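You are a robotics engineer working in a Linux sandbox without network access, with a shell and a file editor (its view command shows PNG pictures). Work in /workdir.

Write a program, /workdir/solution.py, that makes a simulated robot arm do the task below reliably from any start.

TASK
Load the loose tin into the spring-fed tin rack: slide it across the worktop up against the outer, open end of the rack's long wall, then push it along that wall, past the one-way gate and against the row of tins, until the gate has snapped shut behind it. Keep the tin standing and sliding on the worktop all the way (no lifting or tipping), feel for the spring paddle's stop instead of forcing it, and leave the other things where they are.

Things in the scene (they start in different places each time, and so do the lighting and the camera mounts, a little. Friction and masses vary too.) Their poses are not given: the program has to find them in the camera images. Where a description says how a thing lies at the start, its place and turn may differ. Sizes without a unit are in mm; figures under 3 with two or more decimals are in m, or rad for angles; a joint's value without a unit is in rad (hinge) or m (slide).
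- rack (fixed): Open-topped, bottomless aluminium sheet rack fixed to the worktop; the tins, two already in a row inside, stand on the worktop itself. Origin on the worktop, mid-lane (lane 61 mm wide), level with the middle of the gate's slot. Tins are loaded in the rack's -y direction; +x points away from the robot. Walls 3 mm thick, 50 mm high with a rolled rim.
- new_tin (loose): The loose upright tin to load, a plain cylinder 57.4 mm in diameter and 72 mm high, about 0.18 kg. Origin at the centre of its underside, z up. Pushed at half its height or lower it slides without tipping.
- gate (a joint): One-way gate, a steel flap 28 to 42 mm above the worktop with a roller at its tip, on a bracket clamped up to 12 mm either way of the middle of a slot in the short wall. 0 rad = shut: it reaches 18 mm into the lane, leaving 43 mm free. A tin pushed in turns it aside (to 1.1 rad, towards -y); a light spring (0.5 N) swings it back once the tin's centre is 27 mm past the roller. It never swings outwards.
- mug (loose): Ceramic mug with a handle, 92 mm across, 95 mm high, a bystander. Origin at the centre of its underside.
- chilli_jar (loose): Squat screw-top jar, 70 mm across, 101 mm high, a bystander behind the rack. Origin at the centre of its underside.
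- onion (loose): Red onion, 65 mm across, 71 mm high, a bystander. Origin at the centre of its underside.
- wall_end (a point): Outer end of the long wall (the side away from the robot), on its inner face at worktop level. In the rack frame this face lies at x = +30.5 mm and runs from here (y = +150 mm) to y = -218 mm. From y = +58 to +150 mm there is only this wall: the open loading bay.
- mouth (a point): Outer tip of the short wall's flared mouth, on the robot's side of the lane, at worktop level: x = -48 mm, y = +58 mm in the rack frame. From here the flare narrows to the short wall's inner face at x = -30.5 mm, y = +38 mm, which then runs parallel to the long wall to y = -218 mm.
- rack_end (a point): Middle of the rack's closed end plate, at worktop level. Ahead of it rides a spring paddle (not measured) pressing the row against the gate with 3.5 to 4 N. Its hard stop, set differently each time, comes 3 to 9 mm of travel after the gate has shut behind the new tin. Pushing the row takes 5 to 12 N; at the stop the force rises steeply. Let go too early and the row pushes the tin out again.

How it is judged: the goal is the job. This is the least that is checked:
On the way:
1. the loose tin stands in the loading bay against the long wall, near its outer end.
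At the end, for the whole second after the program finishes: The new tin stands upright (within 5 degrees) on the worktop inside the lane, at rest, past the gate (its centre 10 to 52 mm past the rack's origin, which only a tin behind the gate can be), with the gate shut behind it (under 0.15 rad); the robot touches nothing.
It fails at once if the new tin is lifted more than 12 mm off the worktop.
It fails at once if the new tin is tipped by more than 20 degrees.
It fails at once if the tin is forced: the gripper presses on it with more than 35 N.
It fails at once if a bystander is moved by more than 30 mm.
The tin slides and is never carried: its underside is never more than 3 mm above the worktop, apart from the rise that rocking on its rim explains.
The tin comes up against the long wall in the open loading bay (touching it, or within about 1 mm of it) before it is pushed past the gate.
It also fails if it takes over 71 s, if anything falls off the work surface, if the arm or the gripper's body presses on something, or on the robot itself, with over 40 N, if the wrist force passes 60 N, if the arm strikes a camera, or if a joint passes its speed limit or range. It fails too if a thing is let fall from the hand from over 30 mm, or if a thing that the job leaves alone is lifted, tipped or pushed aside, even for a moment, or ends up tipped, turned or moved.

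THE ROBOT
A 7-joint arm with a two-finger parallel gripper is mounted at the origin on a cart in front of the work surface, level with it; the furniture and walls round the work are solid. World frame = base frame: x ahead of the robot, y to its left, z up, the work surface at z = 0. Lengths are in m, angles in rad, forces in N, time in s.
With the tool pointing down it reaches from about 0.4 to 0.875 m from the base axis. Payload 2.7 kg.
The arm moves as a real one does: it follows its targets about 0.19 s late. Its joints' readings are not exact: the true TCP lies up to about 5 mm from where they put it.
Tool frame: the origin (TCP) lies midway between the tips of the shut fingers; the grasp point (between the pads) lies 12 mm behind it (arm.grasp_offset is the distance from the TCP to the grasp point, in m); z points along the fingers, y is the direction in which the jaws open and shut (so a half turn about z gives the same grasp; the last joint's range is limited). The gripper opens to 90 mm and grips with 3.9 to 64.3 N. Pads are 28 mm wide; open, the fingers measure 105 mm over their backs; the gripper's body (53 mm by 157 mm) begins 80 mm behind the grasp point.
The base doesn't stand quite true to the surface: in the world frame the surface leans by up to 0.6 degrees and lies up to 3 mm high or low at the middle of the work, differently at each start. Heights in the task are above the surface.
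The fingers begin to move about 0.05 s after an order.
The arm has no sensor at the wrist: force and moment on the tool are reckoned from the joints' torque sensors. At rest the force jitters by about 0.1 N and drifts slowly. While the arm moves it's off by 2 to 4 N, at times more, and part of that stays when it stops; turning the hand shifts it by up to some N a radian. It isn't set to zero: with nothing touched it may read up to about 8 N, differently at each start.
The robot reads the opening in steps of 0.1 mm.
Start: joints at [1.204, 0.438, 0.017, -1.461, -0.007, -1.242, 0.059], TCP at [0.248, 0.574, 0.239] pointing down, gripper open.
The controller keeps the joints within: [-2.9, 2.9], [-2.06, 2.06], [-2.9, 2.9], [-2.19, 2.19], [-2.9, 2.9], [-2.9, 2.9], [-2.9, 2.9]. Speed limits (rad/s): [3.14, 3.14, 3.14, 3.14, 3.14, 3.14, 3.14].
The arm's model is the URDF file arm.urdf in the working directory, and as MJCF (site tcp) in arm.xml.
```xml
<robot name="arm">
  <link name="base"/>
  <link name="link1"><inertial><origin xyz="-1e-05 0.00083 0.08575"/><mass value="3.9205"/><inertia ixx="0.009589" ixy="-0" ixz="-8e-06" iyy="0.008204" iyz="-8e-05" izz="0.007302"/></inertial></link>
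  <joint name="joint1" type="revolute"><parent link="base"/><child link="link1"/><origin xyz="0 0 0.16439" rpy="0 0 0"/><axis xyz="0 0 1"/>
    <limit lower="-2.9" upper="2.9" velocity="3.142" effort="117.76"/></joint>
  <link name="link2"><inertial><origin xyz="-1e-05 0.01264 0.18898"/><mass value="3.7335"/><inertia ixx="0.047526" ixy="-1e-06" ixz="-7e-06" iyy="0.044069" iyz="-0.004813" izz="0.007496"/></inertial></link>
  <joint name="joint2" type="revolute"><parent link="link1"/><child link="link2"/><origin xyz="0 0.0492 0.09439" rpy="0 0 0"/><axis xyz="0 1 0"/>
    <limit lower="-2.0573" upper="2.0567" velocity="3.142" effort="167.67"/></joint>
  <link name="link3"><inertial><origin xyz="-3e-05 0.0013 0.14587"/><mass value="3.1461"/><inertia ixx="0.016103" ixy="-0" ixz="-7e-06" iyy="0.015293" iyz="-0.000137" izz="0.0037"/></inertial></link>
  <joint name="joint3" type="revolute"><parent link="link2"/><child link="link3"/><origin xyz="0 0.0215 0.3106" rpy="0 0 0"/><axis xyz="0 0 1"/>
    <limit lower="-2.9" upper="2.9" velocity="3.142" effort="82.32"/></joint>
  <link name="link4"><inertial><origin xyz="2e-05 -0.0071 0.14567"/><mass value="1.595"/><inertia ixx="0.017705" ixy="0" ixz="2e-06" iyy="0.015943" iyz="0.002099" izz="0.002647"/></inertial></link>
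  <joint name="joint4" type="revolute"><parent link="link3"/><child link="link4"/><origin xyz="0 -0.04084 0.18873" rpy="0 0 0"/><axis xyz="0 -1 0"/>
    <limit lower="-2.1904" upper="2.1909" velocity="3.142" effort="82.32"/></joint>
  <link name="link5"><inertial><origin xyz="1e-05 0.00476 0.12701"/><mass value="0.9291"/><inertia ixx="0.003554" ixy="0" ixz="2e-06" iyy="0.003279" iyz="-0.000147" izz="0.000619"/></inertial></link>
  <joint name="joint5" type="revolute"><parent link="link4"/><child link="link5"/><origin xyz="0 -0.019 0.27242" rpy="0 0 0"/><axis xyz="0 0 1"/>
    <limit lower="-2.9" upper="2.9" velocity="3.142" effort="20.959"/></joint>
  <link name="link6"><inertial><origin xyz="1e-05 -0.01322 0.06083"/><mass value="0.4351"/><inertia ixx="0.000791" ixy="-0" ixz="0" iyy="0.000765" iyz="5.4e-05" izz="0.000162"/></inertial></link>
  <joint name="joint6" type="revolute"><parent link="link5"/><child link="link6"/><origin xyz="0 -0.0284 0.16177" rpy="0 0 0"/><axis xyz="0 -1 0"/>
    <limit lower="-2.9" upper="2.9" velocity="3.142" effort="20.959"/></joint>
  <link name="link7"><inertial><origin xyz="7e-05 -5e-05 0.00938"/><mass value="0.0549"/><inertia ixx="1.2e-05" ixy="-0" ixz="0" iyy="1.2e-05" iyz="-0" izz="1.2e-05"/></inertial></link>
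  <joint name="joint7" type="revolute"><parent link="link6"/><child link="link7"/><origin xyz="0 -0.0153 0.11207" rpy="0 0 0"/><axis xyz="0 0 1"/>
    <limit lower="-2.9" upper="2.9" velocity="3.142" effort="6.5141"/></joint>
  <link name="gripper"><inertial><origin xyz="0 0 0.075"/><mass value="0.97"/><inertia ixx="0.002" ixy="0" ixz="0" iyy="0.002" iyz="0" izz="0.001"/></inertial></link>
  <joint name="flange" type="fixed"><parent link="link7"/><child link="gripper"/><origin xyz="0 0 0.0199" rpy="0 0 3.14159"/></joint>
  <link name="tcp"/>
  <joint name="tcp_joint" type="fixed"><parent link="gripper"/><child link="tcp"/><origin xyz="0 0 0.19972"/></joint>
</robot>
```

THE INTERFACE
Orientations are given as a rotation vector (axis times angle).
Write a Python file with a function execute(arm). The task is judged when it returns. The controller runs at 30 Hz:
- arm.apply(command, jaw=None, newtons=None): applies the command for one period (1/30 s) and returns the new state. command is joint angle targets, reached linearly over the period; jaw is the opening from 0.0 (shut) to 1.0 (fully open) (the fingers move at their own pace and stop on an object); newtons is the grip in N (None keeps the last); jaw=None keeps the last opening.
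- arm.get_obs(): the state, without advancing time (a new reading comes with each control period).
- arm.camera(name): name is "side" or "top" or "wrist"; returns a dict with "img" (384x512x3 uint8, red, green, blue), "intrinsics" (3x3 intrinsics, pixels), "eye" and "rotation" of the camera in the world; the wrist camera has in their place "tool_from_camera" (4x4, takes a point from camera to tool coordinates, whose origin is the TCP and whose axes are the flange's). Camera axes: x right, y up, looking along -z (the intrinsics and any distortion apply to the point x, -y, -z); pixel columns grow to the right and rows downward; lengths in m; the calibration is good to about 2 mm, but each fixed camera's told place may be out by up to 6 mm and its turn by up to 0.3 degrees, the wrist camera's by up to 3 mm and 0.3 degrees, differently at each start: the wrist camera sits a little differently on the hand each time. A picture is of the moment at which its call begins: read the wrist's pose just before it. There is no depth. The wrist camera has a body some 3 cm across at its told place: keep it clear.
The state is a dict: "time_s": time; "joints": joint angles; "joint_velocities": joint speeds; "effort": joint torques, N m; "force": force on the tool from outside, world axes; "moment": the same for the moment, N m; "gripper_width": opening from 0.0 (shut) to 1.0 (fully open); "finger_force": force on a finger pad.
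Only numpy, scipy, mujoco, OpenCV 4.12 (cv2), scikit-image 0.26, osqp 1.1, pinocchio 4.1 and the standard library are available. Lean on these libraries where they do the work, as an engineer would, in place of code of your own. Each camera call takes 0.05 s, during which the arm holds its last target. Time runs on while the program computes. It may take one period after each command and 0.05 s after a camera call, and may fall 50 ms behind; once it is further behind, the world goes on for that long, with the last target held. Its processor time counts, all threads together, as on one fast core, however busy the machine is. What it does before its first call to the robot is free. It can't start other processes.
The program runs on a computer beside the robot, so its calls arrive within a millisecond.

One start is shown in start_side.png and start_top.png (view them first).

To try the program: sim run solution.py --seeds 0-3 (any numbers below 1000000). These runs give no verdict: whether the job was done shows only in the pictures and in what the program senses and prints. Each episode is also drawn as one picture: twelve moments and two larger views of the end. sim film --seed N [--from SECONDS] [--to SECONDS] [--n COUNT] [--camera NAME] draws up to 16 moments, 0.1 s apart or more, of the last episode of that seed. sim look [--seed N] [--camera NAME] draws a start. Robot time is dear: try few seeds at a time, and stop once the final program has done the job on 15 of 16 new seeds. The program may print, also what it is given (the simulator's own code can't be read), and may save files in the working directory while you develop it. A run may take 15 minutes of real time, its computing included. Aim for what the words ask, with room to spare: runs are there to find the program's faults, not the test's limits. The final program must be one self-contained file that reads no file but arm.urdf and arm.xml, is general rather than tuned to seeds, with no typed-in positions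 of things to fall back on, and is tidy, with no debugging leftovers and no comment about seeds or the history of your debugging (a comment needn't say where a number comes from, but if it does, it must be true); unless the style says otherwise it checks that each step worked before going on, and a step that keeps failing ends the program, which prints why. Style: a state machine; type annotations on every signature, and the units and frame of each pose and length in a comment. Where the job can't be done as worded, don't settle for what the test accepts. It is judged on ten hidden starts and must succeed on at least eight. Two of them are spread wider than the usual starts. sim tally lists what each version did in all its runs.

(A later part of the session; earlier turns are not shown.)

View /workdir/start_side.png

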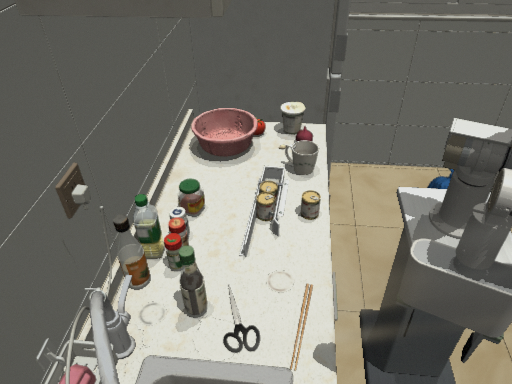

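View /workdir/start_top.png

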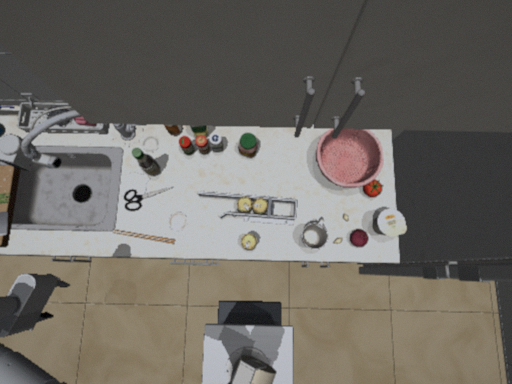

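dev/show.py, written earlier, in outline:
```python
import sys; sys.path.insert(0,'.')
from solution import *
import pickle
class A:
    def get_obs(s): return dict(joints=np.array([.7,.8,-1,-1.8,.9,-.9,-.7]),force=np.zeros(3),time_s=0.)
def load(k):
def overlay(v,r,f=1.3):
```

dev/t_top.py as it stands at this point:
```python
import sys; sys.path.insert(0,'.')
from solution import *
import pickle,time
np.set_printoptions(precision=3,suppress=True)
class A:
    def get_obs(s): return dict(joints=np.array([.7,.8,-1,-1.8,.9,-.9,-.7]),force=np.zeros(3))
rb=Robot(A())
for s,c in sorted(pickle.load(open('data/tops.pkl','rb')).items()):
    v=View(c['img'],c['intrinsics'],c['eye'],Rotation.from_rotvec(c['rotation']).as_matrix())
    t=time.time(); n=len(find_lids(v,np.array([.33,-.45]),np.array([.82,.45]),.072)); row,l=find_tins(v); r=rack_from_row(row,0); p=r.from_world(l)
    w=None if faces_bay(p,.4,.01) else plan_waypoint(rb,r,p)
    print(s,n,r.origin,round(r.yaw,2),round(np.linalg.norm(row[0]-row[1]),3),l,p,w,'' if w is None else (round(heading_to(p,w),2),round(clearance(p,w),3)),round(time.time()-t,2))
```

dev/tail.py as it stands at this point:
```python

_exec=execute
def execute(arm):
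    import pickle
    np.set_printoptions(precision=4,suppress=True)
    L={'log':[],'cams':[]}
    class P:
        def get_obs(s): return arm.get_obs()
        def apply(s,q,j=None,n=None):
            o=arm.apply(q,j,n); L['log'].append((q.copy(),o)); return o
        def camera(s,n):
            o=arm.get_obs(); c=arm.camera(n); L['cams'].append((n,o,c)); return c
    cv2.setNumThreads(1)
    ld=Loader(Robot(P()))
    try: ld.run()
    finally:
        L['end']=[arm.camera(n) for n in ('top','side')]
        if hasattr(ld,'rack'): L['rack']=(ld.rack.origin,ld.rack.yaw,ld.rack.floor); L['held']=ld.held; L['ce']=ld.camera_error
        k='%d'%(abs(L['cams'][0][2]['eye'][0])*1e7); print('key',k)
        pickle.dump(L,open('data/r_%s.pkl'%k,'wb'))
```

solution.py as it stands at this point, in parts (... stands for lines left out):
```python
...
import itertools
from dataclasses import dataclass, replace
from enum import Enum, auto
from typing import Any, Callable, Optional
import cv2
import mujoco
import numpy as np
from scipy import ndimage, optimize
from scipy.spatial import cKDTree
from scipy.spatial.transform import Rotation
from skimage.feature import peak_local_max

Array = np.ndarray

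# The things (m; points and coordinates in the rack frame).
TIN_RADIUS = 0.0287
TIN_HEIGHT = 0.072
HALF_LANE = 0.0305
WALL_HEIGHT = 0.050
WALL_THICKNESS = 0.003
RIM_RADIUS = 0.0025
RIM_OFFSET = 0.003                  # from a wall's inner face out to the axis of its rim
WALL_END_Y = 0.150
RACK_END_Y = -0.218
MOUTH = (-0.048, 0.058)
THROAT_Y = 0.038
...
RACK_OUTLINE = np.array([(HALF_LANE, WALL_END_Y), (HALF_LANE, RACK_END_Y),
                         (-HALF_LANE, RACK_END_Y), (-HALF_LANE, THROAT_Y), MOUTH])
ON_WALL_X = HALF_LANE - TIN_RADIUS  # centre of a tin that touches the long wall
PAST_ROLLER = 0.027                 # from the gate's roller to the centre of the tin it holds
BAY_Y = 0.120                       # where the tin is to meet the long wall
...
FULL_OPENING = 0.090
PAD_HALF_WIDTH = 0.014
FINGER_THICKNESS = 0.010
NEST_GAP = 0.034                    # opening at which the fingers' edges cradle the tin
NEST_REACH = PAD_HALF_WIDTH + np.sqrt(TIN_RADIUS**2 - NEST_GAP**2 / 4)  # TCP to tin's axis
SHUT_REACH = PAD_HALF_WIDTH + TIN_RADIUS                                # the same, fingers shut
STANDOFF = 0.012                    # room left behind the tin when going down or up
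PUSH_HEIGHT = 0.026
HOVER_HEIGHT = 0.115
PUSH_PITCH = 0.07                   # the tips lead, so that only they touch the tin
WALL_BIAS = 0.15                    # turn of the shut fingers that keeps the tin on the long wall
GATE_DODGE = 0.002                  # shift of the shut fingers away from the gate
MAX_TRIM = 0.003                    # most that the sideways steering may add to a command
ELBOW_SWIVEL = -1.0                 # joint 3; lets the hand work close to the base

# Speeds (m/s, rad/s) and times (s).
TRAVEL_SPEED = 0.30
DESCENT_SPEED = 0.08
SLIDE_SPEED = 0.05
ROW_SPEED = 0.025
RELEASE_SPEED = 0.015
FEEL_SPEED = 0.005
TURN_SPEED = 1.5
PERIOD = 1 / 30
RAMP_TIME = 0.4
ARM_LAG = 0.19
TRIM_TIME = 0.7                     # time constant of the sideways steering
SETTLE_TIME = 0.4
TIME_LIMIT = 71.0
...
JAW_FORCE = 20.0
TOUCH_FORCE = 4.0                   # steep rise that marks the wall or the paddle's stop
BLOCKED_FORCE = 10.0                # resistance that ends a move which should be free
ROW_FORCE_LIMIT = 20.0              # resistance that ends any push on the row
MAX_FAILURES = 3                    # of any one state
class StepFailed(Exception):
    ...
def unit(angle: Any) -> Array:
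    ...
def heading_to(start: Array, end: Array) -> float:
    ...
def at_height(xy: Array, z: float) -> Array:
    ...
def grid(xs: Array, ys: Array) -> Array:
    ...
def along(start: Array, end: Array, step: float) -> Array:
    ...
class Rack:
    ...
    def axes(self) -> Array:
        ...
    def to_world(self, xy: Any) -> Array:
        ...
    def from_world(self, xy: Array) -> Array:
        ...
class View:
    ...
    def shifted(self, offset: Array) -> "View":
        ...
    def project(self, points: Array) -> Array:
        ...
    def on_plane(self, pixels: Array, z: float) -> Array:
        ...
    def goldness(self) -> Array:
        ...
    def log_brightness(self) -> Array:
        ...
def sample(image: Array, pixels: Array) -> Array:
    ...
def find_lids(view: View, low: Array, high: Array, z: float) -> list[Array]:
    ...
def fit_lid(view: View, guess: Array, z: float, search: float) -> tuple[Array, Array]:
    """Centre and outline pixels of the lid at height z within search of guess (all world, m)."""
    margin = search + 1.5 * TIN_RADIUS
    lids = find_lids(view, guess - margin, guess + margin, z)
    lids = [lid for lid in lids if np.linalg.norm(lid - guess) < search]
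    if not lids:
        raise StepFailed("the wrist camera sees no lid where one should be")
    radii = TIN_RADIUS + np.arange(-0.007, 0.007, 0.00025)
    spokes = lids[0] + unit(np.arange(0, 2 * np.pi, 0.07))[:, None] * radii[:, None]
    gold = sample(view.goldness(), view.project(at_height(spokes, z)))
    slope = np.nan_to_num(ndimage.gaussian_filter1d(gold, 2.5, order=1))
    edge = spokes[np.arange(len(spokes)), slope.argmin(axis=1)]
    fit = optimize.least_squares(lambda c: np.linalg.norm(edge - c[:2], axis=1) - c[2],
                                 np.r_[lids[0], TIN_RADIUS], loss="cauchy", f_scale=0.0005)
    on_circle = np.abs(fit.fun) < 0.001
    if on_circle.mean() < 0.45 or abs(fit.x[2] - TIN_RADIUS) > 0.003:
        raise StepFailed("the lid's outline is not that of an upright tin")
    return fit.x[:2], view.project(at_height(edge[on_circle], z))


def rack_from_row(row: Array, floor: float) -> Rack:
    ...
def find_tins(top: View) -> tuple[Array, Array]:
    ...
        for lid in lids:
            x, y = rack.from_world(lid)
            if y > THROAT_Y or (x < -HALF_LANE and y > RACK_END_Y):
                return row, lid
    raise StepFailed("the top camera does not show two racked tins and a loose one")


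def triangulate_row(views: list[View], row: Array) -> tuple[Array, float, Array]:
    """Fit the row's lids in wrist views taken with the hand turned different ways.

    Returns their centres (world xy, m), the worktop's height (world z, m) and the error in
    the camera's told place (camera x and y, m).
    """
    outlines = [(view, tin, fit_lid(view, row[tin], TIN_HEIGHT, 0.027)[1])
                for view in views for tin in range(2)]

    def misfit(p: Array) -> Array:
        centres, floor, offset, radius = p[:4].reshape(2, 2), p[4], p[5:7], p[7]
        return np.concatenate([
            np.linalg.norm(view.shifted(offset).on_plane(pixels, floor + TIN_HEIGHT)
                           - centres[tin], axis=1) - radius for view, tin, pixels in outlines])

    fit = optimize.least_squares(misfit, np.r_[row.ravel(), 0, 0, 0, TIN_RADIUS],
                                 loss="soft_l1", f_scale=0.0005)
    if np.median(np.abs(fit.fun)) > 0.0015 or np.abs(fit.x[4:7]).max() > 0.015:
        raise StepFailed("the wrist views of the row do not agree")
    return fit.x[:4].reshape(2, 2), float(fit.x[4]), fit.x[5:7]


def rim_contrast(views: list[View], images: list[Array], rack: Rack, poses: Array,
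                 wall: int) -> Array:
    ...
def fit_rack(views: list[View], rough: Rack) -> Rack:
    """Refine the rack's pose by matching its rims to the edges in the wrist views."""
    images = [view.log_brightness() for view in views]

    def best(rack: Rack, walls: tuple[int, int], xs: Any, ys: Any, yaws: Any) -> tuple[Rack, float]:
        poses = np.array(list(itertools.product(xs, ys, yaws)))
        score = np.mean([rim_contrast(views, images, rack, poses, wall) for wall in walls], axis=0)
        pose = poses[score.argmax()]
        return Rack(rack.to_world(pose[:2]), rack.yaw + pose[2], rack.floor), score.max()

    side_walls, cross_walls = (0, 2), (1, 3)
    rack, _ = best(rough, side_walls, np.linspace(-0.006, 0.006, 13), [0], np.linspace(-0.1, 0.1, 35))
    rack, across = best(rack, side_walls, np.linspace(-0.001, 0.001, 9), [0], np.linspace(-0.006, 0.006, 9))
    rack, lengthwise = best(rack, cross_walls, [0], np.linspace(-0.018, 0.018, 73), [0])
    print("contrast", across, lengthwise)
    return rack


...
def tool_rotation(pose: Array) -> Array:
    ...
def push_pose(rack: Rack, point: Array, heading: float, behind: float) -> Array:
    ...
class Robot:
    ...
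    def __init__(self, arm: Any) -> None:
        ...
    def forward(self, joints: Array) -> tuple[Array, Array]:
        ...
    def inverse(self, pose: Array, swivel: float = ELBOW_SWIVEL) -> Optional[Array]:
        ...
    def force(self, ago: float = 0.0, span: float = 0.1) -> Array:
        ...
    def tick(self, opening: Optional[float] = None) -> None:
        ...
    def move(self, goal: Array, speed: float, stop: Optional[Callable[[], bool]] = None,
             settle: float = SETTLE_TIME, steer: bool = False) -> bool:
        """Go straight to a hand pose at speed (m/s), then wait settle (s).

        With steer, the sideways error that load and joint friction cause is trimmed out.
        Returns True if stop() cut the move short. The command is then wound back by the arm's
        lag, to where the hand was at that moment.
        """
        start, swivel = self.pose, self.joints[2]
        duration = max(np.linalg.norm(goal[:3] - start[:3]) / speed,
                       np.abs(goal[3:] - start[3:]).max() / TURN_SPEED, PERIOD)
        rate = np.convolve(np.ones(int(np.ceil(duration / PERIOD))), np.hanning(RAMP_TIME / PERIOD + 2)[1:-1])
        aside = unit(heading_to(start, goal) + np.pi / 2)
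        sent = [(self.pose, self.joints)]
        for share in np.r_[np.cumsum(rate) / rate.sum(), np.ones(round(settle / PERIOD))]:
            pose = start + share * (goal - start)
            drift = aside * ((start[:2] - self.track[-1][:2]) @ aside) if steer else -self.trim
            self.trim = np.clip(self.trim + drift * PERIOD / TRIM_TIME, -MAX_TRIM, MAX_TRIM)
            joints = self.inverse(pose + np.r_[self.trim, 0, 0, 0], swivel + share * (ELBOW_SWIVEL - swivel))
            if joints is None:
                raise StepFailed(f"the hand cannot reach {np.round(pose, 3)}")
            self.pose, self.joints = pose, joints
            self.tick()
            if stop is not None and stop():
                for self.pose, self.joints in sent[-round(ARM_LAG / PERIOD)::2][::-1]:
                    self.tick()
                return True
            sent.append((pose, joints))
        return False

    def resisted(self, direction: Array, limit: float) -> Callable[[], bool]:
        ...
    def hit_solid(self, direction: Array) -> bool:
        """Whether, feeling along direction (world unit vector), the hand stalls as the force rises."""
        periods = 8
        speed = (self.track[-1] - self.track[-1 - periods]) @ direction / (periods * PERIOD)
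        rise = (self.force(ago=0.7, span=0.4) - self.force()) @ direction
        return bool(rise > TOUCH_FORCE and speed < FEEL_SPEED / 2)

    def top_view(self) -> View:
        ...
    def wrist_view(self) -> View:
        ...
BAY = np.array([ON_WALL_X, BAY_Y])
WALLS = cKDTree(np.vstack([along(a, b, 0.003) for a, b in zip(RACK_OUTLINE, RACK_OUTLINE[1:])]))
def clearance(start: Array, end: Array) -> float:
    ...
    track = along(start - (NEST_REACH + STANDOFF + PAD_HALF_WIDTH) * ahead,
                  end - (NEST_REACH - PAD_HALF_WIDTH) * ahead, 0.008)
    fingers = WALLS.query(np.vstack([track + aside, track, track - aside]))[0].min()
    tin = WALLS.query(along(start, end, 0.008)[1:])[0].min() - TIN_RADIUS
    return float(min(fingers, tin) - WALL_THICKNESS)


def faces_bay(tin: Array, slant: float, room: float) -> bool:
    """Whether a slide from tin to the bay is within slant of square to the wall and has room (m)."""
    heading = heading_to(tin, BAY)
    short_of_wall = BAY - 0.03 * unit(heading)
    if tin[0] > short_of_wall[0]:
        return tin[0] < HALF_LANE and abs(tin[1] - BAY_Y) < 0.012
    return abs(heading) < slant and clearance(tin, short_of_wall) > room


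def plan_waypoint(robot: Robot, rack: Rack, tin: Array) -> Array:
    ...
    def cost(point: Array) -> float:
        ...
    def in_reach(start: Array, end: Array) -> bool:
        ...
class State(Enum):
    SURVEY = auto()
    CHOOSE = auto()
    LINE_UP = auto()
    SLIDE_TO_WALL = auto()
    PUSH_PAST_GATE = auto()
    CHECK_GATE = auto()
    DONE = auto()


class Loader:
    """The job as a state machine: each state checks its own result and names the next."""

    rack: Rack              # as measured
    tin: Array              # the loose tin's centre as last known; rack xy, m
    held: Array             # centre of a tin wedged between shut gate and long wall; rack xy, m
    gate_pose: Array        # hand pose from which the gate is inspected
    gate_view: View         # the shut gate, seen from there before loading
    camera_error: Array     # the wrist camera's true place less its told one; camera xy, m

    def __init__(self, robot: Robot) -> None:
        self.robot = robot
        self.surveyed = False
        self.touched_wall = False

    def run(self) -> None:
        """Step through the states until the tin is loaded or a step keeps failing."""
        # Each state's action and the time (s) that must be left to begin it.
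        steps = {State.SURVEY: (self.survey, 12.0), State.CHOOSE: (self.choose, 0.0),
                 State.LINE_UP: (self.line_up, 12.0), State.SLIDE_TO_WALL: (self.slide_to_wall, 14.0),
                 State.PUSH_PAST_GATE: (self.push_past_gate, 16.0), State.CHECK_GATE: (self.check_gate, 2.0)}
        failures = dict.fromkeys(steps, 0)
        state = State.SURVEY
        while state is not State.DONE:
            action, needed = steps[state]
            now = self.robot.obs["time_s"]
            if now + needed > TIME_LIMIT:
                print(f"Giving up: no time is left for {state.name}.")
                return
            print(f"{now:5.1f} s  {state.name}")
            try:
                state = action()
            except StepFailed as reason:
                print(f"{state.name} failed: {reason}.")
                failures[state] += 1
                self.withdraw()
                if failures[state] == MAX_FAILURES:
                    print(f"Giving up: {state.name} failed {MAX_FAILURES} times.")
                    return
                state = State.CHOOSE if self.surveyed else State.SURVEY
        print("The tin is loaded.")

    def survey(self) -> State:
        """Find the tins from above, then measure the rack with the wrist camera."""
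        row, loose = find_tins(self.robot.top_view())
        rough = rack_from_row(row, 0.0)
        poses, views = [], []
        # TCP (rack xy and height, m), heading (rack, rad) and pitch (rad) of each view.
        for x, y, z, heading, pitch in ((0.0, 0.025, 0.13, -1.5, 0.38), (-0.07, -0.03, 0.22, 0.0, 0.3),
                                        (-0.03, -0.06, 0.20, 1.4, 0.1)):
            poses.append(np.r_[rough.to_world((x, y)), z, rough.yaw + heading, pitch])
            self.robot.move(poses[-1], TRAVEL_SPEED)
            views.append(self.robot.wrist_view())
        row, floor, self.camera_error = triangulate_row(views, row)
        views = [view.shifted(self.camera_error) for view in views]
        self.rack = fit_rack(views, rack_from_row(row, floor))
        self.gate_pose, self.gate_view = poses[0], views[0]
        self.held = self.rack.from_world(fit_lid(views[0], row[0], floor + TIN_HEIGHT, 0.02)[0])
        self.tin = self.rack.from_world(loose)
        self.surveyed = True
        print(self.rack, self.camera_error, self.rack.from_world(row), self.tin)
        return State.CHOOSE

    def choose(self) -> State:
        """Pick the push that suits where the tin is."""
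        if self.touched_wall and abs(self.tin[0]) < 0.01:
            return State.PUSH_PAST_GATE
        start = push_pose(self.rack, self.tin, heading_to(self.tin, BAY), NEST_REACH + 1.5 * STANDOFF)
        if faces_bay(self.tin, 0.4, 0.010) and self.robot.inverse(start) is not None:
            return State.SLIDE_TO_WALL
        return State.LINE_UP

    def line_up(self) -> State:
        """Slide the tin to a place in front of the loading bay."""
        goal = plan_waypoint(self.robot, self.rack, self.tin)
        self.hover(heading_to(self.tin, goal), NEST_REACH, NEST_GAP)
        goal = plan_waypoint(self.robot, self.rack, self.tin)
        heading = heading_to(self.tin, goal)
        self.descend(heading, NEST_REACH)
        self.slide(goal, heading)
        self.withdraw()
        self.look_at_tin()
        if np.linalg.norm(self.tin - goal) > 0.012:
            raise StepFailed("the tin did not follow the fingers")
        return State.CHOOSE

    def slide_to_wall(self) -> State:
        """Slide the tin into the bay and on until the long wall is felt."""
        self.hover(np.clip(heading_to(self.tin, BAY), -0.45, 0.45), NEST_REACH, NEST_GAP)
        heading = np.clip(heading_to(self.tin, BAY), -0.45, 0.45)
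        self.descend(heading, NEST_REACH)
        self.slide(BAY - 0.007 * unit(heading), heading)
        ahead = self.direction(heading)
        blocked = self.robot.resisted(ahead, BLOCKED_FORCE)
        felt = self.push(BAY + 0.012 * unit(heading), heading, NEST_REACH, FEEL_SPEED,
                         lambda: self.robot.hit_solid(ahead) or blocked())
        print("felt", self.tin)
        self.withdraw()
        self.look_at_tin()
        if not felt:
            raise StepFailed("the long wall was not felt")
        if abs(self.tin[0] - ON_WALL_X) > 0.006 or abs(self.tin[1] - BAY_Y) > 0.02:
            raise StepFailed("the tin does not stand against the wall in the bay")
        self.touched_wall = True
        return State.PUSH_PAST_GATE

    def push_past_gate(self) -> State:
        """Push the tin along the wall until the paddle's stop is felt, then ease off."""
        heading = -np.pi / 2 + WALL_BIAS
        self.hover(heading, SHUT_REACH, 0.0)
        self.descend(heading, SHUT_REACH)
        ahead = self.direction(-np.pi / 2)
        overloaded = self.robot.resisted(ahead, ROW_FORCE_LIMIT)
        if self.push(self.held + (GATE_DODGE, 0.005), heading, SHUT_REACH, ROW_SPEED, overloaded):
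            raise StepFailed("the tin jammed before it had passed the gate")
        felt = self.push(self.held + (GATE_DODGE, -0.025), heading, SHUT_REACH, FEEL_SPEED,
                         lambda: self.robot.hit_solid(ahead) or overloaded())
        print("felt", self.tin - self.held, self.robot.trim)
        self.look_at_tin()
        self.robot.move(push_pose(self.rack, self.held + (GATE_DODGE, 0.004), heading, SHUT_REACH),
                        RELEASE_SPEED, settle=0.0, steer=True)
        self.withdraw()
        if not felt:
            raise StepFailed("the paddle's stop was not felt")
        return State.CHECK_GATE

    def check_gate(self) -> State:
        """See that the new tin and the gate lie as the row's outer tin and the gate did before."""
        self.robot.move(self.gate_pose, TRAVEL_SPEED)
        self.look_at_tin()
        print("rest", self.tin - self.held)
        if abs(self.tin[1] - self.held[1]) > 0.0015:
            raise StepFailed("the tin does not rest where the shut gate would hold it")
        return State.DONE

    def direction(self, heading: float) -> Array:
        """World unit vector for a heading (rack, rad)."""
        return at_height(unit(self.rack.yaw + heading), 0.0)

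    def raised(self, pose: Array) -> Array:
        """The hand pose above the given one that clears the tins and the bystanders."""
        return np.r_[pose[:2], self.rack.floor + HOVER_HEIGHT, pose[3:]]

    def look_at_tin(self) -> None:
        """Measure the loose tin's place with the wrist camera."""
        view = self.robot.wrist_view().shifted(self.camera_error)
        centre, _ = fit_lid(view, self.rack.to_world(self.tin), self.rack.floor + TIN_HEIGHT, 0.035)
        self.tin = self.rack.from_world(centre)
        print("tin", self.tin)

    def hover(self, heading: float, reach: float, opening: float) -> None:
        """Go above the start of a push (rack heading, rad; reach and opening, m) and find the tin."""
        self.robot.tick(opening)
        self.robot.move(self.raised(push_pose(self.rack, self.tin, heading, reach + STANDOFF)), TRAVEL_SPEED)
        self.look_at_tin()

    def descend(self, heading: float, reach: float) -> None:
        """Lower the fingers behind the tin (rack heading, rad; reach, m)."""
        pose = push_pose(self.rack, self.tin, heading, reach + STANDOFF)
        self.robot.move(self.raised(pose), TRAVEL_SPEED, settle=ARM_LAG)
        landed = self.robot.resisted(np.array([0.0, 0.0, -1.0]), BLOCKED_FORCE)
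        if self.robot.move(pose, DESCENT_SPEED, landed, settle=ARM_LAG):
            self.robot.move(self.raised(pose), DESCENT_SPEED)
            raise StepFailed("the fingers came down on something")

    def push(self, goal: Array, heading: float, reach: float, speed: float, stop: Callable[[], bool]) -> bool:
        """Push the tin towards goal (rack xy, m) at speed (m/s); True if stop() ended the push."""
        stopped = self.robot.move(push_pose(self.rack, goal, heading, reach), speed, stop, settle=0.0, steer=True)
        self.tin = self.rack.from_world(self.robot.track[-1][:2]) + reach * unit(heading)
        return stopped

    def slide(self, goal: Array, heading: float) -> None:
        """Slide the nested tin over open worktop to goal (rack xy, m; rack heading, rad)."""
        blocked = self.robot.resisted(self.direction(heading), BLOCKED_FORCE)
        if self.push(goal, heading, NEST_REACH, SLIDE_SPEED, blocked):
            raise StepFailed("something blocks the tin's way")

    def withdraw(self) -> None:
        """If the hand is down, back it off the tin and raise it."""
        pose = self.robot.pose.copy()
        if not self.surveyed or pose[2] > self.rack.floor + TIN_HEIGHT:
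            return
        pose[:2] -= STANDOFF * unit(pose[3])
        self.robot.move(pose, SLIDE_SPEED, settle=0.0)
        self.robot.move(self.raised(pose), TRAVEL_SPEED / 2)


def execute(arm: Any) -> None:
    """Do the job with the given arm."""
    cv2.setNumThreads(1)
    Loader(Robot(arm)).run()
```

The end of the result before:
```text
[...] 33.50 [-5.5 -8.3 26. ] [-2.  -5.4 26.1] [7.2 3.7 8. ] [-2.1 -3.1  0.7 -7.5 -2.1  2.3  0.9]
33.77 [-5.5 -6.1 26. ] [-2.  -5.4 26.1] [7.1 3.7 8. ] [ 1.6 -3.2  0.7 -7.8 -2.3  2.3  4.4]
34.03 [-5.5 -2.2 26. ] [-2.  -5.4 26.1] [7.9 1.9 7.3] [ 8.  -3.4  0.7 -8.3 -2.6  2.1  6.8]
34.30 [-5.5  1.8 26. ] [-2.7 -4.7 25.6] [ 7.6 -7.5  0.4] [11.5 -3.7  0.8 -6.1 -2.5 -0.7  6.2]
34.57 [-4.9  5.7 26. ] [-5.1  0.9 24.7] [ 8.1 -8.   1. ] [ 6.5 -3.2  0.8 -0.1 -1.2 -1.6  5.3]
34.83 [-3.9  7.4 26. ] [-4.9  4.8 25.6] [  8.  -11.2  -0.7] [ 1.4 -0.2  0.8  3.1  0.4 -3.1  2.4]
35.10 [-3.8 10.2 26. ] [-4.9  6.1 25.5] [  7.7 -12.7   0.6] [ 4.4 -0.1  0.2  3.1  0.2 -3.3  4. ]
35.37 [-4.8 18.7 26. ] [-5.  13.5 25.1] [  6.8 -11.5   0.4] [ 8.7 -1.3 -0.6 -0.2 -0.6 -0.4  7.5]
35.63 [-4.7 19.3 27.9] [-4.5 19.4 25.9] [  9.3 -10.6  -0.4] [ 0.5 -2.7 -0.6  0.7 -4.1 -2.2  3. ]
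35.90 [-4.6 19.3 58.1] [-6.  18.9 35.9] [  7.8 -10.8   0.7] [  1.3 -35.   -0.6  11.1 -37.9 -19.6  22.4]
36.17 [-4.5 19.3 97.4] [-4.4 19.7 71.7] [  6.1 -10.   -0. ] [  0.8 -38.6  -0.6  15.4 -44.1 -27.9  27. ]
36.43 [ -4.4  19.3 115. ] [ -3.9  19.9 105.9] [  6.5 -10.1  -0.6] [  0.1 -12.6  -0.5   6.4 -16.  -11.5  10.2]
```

```bash
cd /workdir; python3 - <<'E'
s=open('solution.py').read()
def R(a,b):
    global s
    assert s.count(a)==1,a
    s=s.replace(a,b)
import re
s=''.join(l for l in s.splitlines(True) if not re.match(r'\s*(TRIM_TIME|MAX_TRIM|self\.trim =|drift = aside|aside = unit\(heading_to|With steer,|print\("(tin|felt|contrast|rest)"|print\(self\.rack)',l))
R(', steer: bool = False','')
R('pose + np.r_[self.trim, 0, 0, 0]','pose')
R('ago=0.7, span=0.4','ago=0.9, span=0.5')
R('''    lids = [lid for lid in lids if np.linalg.norm(lid - guess) < search]
    if not lids:''','''    lids.sort(key=lambda lid: np.linalg.norm(lid - guess))
    if not lids or np.linalg.norm(lids[0] - guess) > search:''')
R('of the lid at height z within search of guess (all world, m)','of the lid at height z nearest guess, within search (world, m)')
R('''73), [0])
    return rack
''','''73), [0])
    if across < 0.35 or lengthwise < 0.2:
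        raise StepFailed("the rack's walls do not show beside the row of tins")
    return rack


def gate_likeness(before: View, after: View, rack: Rack, roller_y: float) -> float:
    """Correlation (up to 1) of two views where the shut flap lies; roller_y is rack y, m."""
    cells = grid(np.arange(-0.031, -0.014, 0.0005), roller_y + np.arange(0.0, 0.018, 0.0005))
    points = at_height(rack.to_world(cells), rack.floor + GATE_TOP)
    old, new = (sample(view.log_brightness(), view.project(points)) for view in (before, after))
    return float(cv2.matchTemplate(new, old[2:-2, 2:-2], cv2.TM_CCOEFF_NORMED).max())
''')
R('''def triangulate_row(''','''def find_mug(top: View, rack: Rack) -> Array:
    """Centre (world xy, m) of the best match for the mug's rim on the robot's side of the rack."""
    cells = rack.to_world(grid(np.arange(-0.30, -0.08, 0.003), np.arange(-0.40, 0.10, 0.003)))
    spokes = unit(np.linspace(0, 2 * np.pi, 24, endpoint=False))
    image = top.log_brightness()
    rim, inside = (sample(image, top.project(at_height(cells[:, :, None] + radius * spokes, MUG_HEIGHT)))
                   for radius in (MUG_RADIUS - 0.002, MUG_RADIUS - 0.009))
    score = np.tanh(np.nan_to_num(rim - inside) / 0.15).mean(axis=2)
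    return cells[np.unravel_index(score.argmax(), score.shape)]


def triangulate_row(''')
R('HALF_LANE = 0.0305\n','MUG_RADIUS = 0.046\nMUG_HEIGHT = 0.095\nGATE_TOP = 0.042\nHALF_LANE = 0.0305\n')
R('GATE_DODGE = 0.002 ','GATE_DODGE = 0.0025')
open('solution.py','w').write(s)
E
cat > dev/t_mug.py <<'E'
from show import *
import time
T=[]
for s,c in sorted(pickle.load(open('data/tops.pkl','rb')).items()):
    v=View(c['img'],c['intrinsics'],c['eye'],Rotation.from_rotvec(c['rotation']).as_matrix())
    row,l=find_tins(v); t=time.time(); m=find_mug(v,rack_from_row(row,0)); t=time.time()-t
    G=m+grid(np.linspace(.1,-.1,160),np.linspace(.1,-.1,160)); im=cv2.remap(v.img,v.project(at_height(G,.095)).astype('f4'),None,cv2.INTER_CUBIC)
    cv2.circle(im,(80,80),37,(255,0,0)); cv2.putText(im,'%d d=%.0f'%(s,1000*np.linalg.norm(m-l)),(3,12),0,.45,(0,0,255)); T.append(im)
print(t); cv2.imwrite('m.png',np.vstack([np.hstack(T[i:i+7]) for i in range(0,49,7)])[...,::-1])
E
python3 dev/t_mug.py
```

View /workdir/m.png

```text
0.07362151145935059
```

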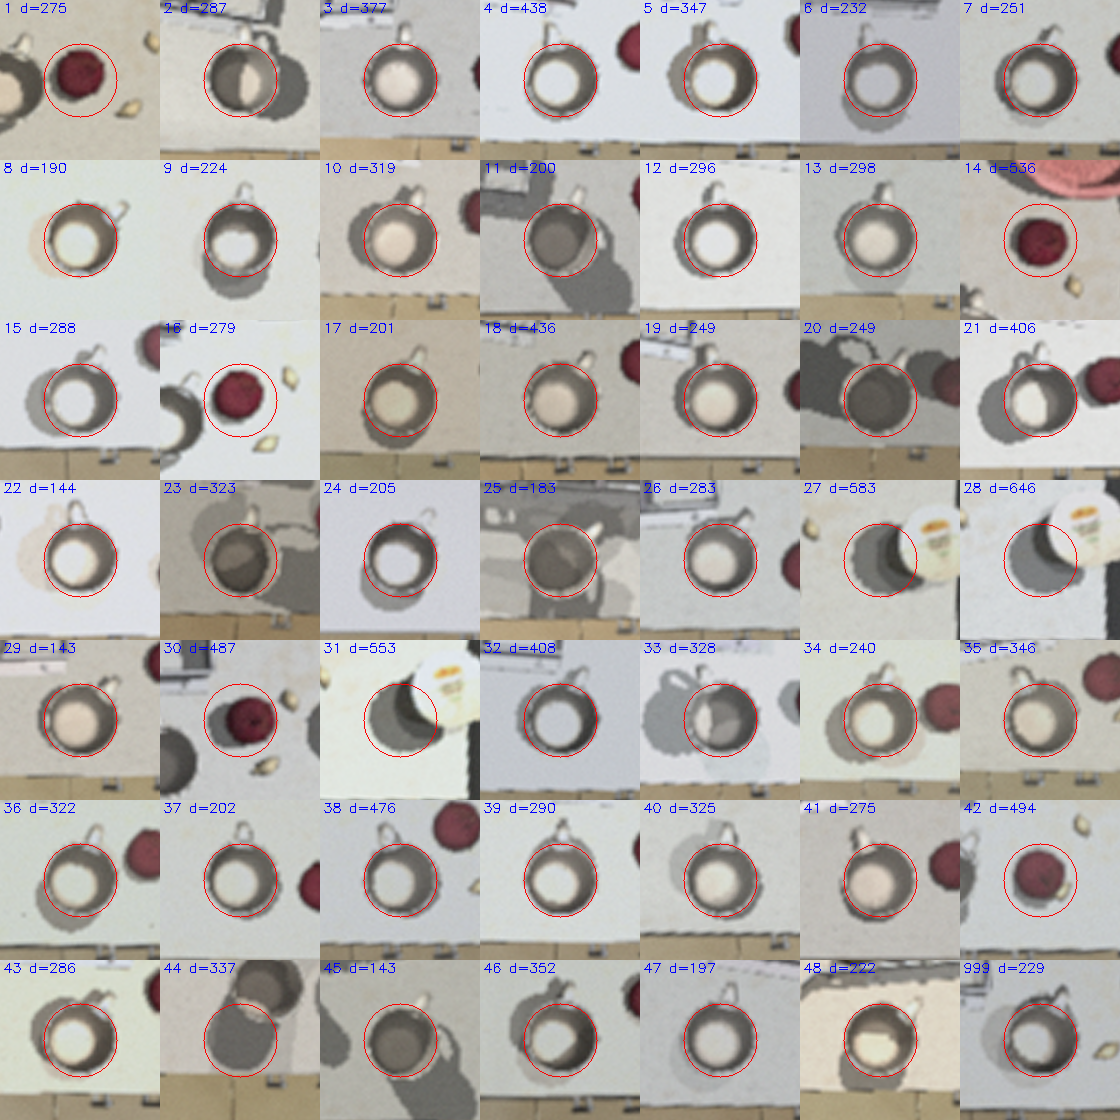

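```bash
cd /workdir; python3 - <<'E'
s=open('solution.py').read()
def R(a,b):
    global s
    assert s.count(a)==1,a
    s=s.replace(a,b)
a=s.index('def find_mug'); b=s.index('def triangulate_row'); s=s[:a]+s[b:]
R('MUG_RADIUS = 0.046\nMUG_HEIGHT = 0.095\n','')
a=s.index('class Loader:')
s=s[:a]+'''class Loader:
    """The job as a state machine: each state checks its own result and names the next."""

    rack: Rack              # as measured
    tin: Array              # the loose tin's centre as last known; rack xy, m
    held: Array             # centre of a tin held between shut gate and long wall; rack xy, m
    gate_pose: Array        # hand pose (world; m, rad) from which the gate is inspected
    gate_view: View         # the shut gate, seen from there before loading
    camera_error: Array     # the wrist camera's true place less its told one; camera xy, m

    def __init__(self, robot: Robot) -> None:
        self.robot = robot
        self.surveyed = False
        self.touched_wall = False
        self.dodge = GATE_DODGE  # rack x, m

    def run(self) -> None:
        """Step through the states until the tin is loaded or a step keeps failing."""
        # Each state's action and the time (s) that must be left to begin it.
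        steps = {State.SURVEY: (self.survey, 10.0),
                 State.CHOOSE: (self.choose, 0.0),
                 State.LINE_UP: (self.line_up, 12.0),
                 State.SLIDE_TO_WALL: (self.slide_to_wall, 14.0),
                 State.PUSH_PAST_GATE: (self.push_past_gate, 18.0),
                 State.CHECK_GATE: (self.check_gate, 2.0)}
        failures = dict.fromkeys(steps, 0)
        state = State.SURVEY
        while state is not State.DONE:
            action, needed = steps[state]
            now = self.robot.obs["time_s"]
            if now + needed > TIME_LIMIT:
                print(f"Giving up: no time is left for {state.name}.")
                return
            print(f"{now:5.1f} s  {state.name}")
            try:
                state = action()
            except StepFailed as reason:
                print(f"{state.name} failed: {reason}.")
                failures[state] += 1
                self.withdraw()
                if failures[state] == MAX_FAILURES:
                    print(f"Giving up: {state.name} failed {MAX_FAILURES} times.")
                    return
                state = State.CHOOSE if self.surveyed else State.SURVEY
        print("The tin is loaded and the gate is shut.")

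    def survey(self) -> State:
        """Find the tins from above, then measure the rack with the wrist camera."""
        row, loose = find_tins(self.robot.top_view())
        rough = rack_from_row(row, 0.0)
        poses, views = [], []
        for x, y, z, heading, pitch in SURVEY_POSES:
            poses.append(np.r_[rough.to_world((x, y)), z, rough.yaw + heading, pitch])
            self.robot.move(poses[-1], TRAVEL_SPEED)
            views.append(self.robot.wrist_view())
        row, floor, self.camera_error = triangulate_row(views, row)
        views = [view.shifted(self.camera_error) for view in views]
        self.rack = fit_rack(views, rack_from_row(row, floor))
        self.gate_pose, self.gate_view = poses[0], views[0]
        self.held = self.rack.from_world(fit_lid(views[0], row[0], floor + TIN_HEIGHT, TIN_RADIUS)[0])
        self.tin = self.rack.from_world(loose)
        self.surveyed = True
        return State.CHOOSE

    def choose(self) -> State:
        """Pick the push that suits where the tin is."""
        if self.touched_wall and abs(self.tin[0]) < 0.01:
            return State.PUSH_PAST_GATE
        start = push_pose(self.rack, self.tin, heading_to(self.tin, BAY), NEST_REACH + 1.5 * STANDOFF)
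        if faces_bay(self.tin, MAX_SLANT, 0.010) and self.robot.inverse(start) is not None:
            return State.SLIDE_TO_WALL
        return State.LINE_UP

    def line_up(self) -> State:
        """Slide the tin to a place in front of the loading bay."""
        goal = plan_waypoint(self.robot, self.rack, self.tin)
        self.hover(heading_to(self.tin, goal), NEST_REACH, NEST_GAP)
        goal = plan_waypoint(self.robot, self.rack, self.tin)  # again, from the closer look
        heading = heading_to(self.tin, goal)
        self.descend(heading, NEST_REACH)
        self.slide(goal, heading)
        self.withdraw()
        self.look_at_tin()
        if np.linalg.norm(self.tin - goal) > 0.012:
            raise StepFailed("the tin did not follow the fingers")
        return State.CHOOSE

    def slide_to_wall(self) -> State:
        """Slide the tin into the bay and on until the long wall is felt."""
        self.hover(heading_to_bay(self.tin), NEST_REACH, NEST_GAP)
        if not faces_bay(self.tin, 1.25 * MAX_SLANT, 0.004):
            return State.LINE_UP
        heading = heading_to_bay(self.tin)
        self.descend(heading, NEST_REACH)
        self.slide(BAY - 0.007 * unit(heading), heading)
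        blocked = self.robot.resisted(self.direction(heading), BLOCKED_FORCE)
        felt = self.feel(BAY - 0.005 * unit(heading), BAY + 0.012 * unit(heading),
                         heading, NEST_REACH, blocked)
        self.withdraw()
        self.look_at_tin()
        if not felt:
            raise StepFailed("the long wall was not felt")
        if abs(self.tin[0] - ON_WALL_X) > 0.005 or abs(self.tin[1] - BAY_Y) > 0.02:
            raise StepFailed("the tin does not stand against the wall in the bay")
        self.touched_wall = True
        return State.PUSH_PAST_GATE

    def push_past_gate(self) -> State:
        """Push the tin along the wall until the paddle's stop is felt, then ease off."""
        heading = -np.pi / 2 + WALL_BIAS

        def lane(y: float) -> Array:
            """Rack xy (m) on the line of the push, y (m) outward of where the gate holds a tin."""
            return self.held + (self.dodge, y)

        self.hover(heading, SHUT_REACH, 0.0)
        self.descend(heading, SHUT_REACH)
        overloaded = self.robot.resisted(self.direction(-np.pi / 2), ROW_FORCE_LIMIT)
        jammed = self.push(lane(0.003), heading, SHUT_REACH, ROW_SPEED, overloaded)
        felt = not jammed and self.feel(lane(-0.003), lane(-0.025), heading, SHUT_REACH, overloaded)
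        deepest, deepest_view = self.tin, self.robot.wrist_view()

        # Back out as far as the row could return the tin, so that rising fingers cannot lift it.
        eased = deepest[1] - self.held[1] + 0.012
        free = max(eased, 2 * TIN_RADIUS)
        for y, speed in ((eased, RELEASE_SPEED), (free, SLIDE_SPEED)):
            self.push(lane(y), heading, SHUT_REACH, speed)
        self.withdraw()
        self.look_at_tin(3 * TIN_RADIUS)

        # A tin that strays to the short wall holds the gate open; so do fingers too near the gate.
        strayed = self.locate(deepest_view, deepest, TIN_RADIUS)[0] < self.held[0] - 0.002
        self.dodge += -0.002 if strayed else 0.002  # for the next try, if one is needed
        if jammed:
            raise StepFailed("the tin jammed before it had passed the gate")
        if not felt:
            raise StepFailed("the paddle's stop was not felt")
        if self.tin[1] > self.held[1] + 0.005:
            raise StepFailed("the row pushed the tin out again")
        return State.CHECK_GATE

    def check_gate(self) -> State:
        """See that the new tin and the gate lie as the row's outer tin and the gate did before."""
        self.robot.tick(FULL_OPENING)
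        self.robot.move(self.gate_pose, TRAVEL_SPEED)
        view = self.robot.wrist_view()
        self.tin = self.locate(view, self.tin, TIN_RADIUS)
        depth = self.held[1] - self.tin[1]  # along rack -y, m
        likeness = gate_likeness(self.gate_view, view.shifted(self.camera_error), self.rack,
                                 self.held[1] + PAST_ROLLER)
        if abs(depth) > 0.0012 or likeness < 0.7:
            raise StepFailed(f"the gate is not shut (the tin rests {1000 * depth:+.1f} mm too deep, "
                             f"the flap's likeness is {likeness:.2f})")
        return State.DONE

    def direction(self, heading: float) -> Array:
        """World unit vector for a heading (rack, rad)."""
        return at_height(unit(self.rack.yaw + heading), 0.0)

    def raised(self, pose: Array) -> Array:
        """The hand pose above the given one that clears the tins and the bystanders."""
        return np.r_[pose[:2], self.rack.floor + HOVER_HEIGHT, pose[3:]]

    def locate(self, view: View, guess: Array, search: float) -> Array:
        """Centre of the tin nearest guess in a wrist view, within search (all rack xy, m)."""
        centre, _ = fit_lid(view.shifted(self.camera_error), self.rack.to_world(guess),
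                            self.rack.floor + TIN_HEIGHT, search)
        return self.rack.from_world(centre)

    def look_at_tin(self, search: float = 0.05) -> None:
        """Measure the loose tin's place, within search (m) of where it is thought to be."""
        self.tin = self.locate(self.robot.wrist_view(), self.tin, search)

    def tin_at_fingers(self, heading: float, reach: float) -> Array:
        """Centre (rack xy, m) of a tin that is reach (m) from the TCP along heading (rack, rad)."""
        return self.rack.from_world(self.robot.track[-1][:2]) + reach * unit(heading)

    def hover(self, heading: float, reach: float, opening: float) -> None:
        """Go above the start of a push (rack heading, rad; reach and opening, m) and find the tin."""
        self.robot.tick(opening)
        self.robot.move(self.raised(push_pose(self.rack, self.tin, heading, reach + STANDOFF)), TRAVEL_SPEED)
        if abs(self.robot.obs["gripper_width"] * FULL_OPENING - opening) > 0.003:
            raise StepFailed("the jaws did not reach their opening")
        self.look_at_tin()

    def descend(self, heading: float, reach: float) -> None:
        """Lower the fingers behind the tin (rack heading, rad; reach, m)."""
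        pose = push_pose(self.rack, self.tin, heading, reach + STANDOFF)
        self.robot.move(self.raised(pose), TRAVEL_SPEED, settle=ARM_LAG)
        landed = self.robot.resisted(np.array([0.0, 0.0, -1.0]), BLOCKED_FORCE)
        if self.robot.move(pose, DESCENT_SPEED, landed, settle=ARM_LAG):
            self.robot.move(self.raised(pose), DESCENT_SPEED)
            raise StepFailed("the hand came down on something")

    def push(self, goal: Array, heading: float, reach: float, speed: float,
             stop: Optional[Callable[[], bool]] = None) -> bool:
        """Move as for a tin going to goal (rack xy, m) at speed (m/s); True if stop() ended it."""
        stopped = self.robot.move(push_pose(self.rack, goal, heading, reach), speed, stop, settle=0.0)
        self.tin = self.tin_at_fingers(heading, reach)
        return stopped

    def slide(self, goal: Array, heading: float) -> None:
        """Slide the nested tin over open worktop to goal (rack xy, m; rack heading, rad)."""
        blocked = self.robot.resisted(self.direction(heading), BLOCKED_FORCE)
        if self.push(goal, heading, NEST_REACH, SLIDE_SPEED, blocked):
            raise StepFailed("something blocks the tin's way")

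    def feel(self, near: Array, far: Array, heading: float, reach: float,
             overloaded: Callable[[], bool]) -> bool:
        """Creep on; True if the tin comes up solid, as it should between near and far (rack xy, m)."""
        travel = heading_to(near, far)

        def solid() -> bool:
            in_range = (self.tin_at_fingers(heading, reach) - near) @ unit(travel) > 0
            return overloaded() or (in_range and self.robot.hit_solid(self.direction(travel)))

        return self.push(far, heading, reach, FEEL_SPEED, solid)

    def withdraw(self) -> None:
        """If the hand is down, back it off the tin and raise it."""
        pose = self.robot.pose.copy()
        if not self.surveyed or pose[2] > self.rack.floor + TIN_HEIGHT:
            return
        pose[:2] -= STANDOFF * unit(pose[3])
        if self.robot.inverse(pose) is not None:
            self.robot.move(pose, SLIDE_SPEED, settle=0.0)
        self.robot.move(self.raised(self.robot.pose), TRAVEL_SPEED / 2)


def execute(arm: Any) -> None:
    """Do the job with the given arm."""
    cv2.setNumThreads(1)
    Loader(Robot(arm)).run()
'''
R('''def faces_bay(''','''def heading_to_bay(tin: Array) -> float:
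    """Heading of the slide that takes the tin to the long wall; square to it from close by."""
    return heading_to(tin, BAY) if tin[0] < ON_WALL_X - TIN_RADIUS else 0.0


def faces_bay(''')
R('''    heading = heading_to(tin, BAY)
    short_of_wall = BAY - 0.03 * unit(heading)
    if tin[0] > short_of_wall[0]:''','''    heading = heading_to_bay(tin)
    short_of_wall = BAY - TIN_RADIUS * unit(heading)
    if tin[0] >= short_of_wall[0]:''')
R('self.tin, heading_to(self.tin, BAY), NEST','self.tin, heading_to_bay(self.tin), NEST')
R('''close to the base
''','''close to the base
MAX_SLANT = 0.4                     # of the slide to the long wall, from square to it
# Rack x, y and height of the TCP, rack heading and pitch; the first looks closely at the gate.
SURVEY_POSES = ((0.0, 0.025, 0.13, -1.5, 0.38), (-0.07, -0.03, 0.22, 0.0, 0.3), (-0.03, -0.06, 0.20, 1.4, 0.1))
''')
open('solution.py','w').write(s)
t=open('dev/tail.py').read()
t='''
_loc=Loader.locate; _gl=gate_likeness; _feel=Loader.feel; NOTE=[]
def loc(s,v,g,r):
    p=_loc(s,v,g,r); NOTE.append('(%.1f %.1f)'%tuple(1000*p)); return p
def gate_likeness(*a):
    l=_gl(*a); NOTE.append('like %.2f'%l); return l
def feel(s,*a):
    f=_feel(s,*a); NOTE.append('felt[%.1f %.1f]'%tuple(1000*s.tin)); return f
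Loader.locate=loc; Loader.feel=feel
'''+t.replace("print('key',k)","print('key',k,'held',1000*L.get('held',0),*NOTE)")
open('dev/tail.py','w').write(t)
E
# fault injection: (a) fingers too near the long wall, (b) letting go too early
cat solution.py dev/tail.py > dev/fault_a.py; echo "GATE_DODGE=0.0095" >> dev/fault_a.py; sim run dev/fault_a.py --seeds 38
cat solution.py dev/tail.py > dev/fault_b.py; cat >> dev/fault_b.py <<'E'
_push=Loader.push; _n=[0]
def push(s,g,h,r,v,stop=None):
    if v==ROW_SPEED and not _n[0]:
        _n[0]=1; _push(s,g+(0,.012),h,r,v,stop); return True
    return _push(s,g,h,r,v,stop)
Loader.push=push
E
sim run dev/fault_b.py --seeds 23
```

```text
seed 38: ran (47.77 s, 0.1 s of it while the program computed)
  peaks (forces smoothed over 0.04 s; joint_speed as a share of its limit): {'wrist_N': 11.63, 'joint_speed': 0.61}
  printed:
      0.0 s  SURVEY
      6.5 s  CHOOSE
      6.5 s  LINE_UP
     15.8 s  CHOOSE
     15.8 s  SLIDE_TO_WALL
     25.4 s  PUSH_PAST_GATE
     45.2 s  CHECK_GATE
    The tin is loaded and the gate is shut.
    key 3454699 held [  1.3979 -37.1785] (-45.0 188.8) (-40.1 121.6) (-39.4 122.0) felt[2.1 120.2] (0.8 120.6) (0.2 120.3) felt[11.8 -44.2] (1.1 -36.8) (-0.2 -43.4) (1.4 -37.2) like 0.99
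seed 38 drawn, picture: /workdir/pics/film_12_38.png
1 run
seed 23: ran (49.47 s, 0.05 s of it while the program computed)
  peaks (forces smoothed over 0.04 s; joint_speed as a share of its limit): {'wrist_N': 12.96, 'joint_speed': 0.6}
  printed:
      0.0 s  SURVEY
      6.6 s  CHOOSE
      6.6 s  SLIDE_TO_WALL
     17.4 s  PUSH_PAST_GATE
    PUSH_PAST_GATE failed: the tin jammed before it had passed the gate.
     31.8 s  CHOOSE
     31.8 s  PUSH_PAST_GATE
     46.9 s  CHECK_GATE
    The tin is loaded and the gate is shut.
    key 3490542 held [  1.0195 -20.4002] (-97.3 121.3) felt[1.4 120.2] (0.3 120.8) (-0.3 119.9) (0.5 36.2) (0.9 -3.3) (0.5 36.1) felt[5.6 -29.1] (0.9 -20.2) (1.2 -28.7) (1.1 -20.7) like 0.98
seed 23 drawn, picture: /workdir/pics/film_13_23.png
1 run
```

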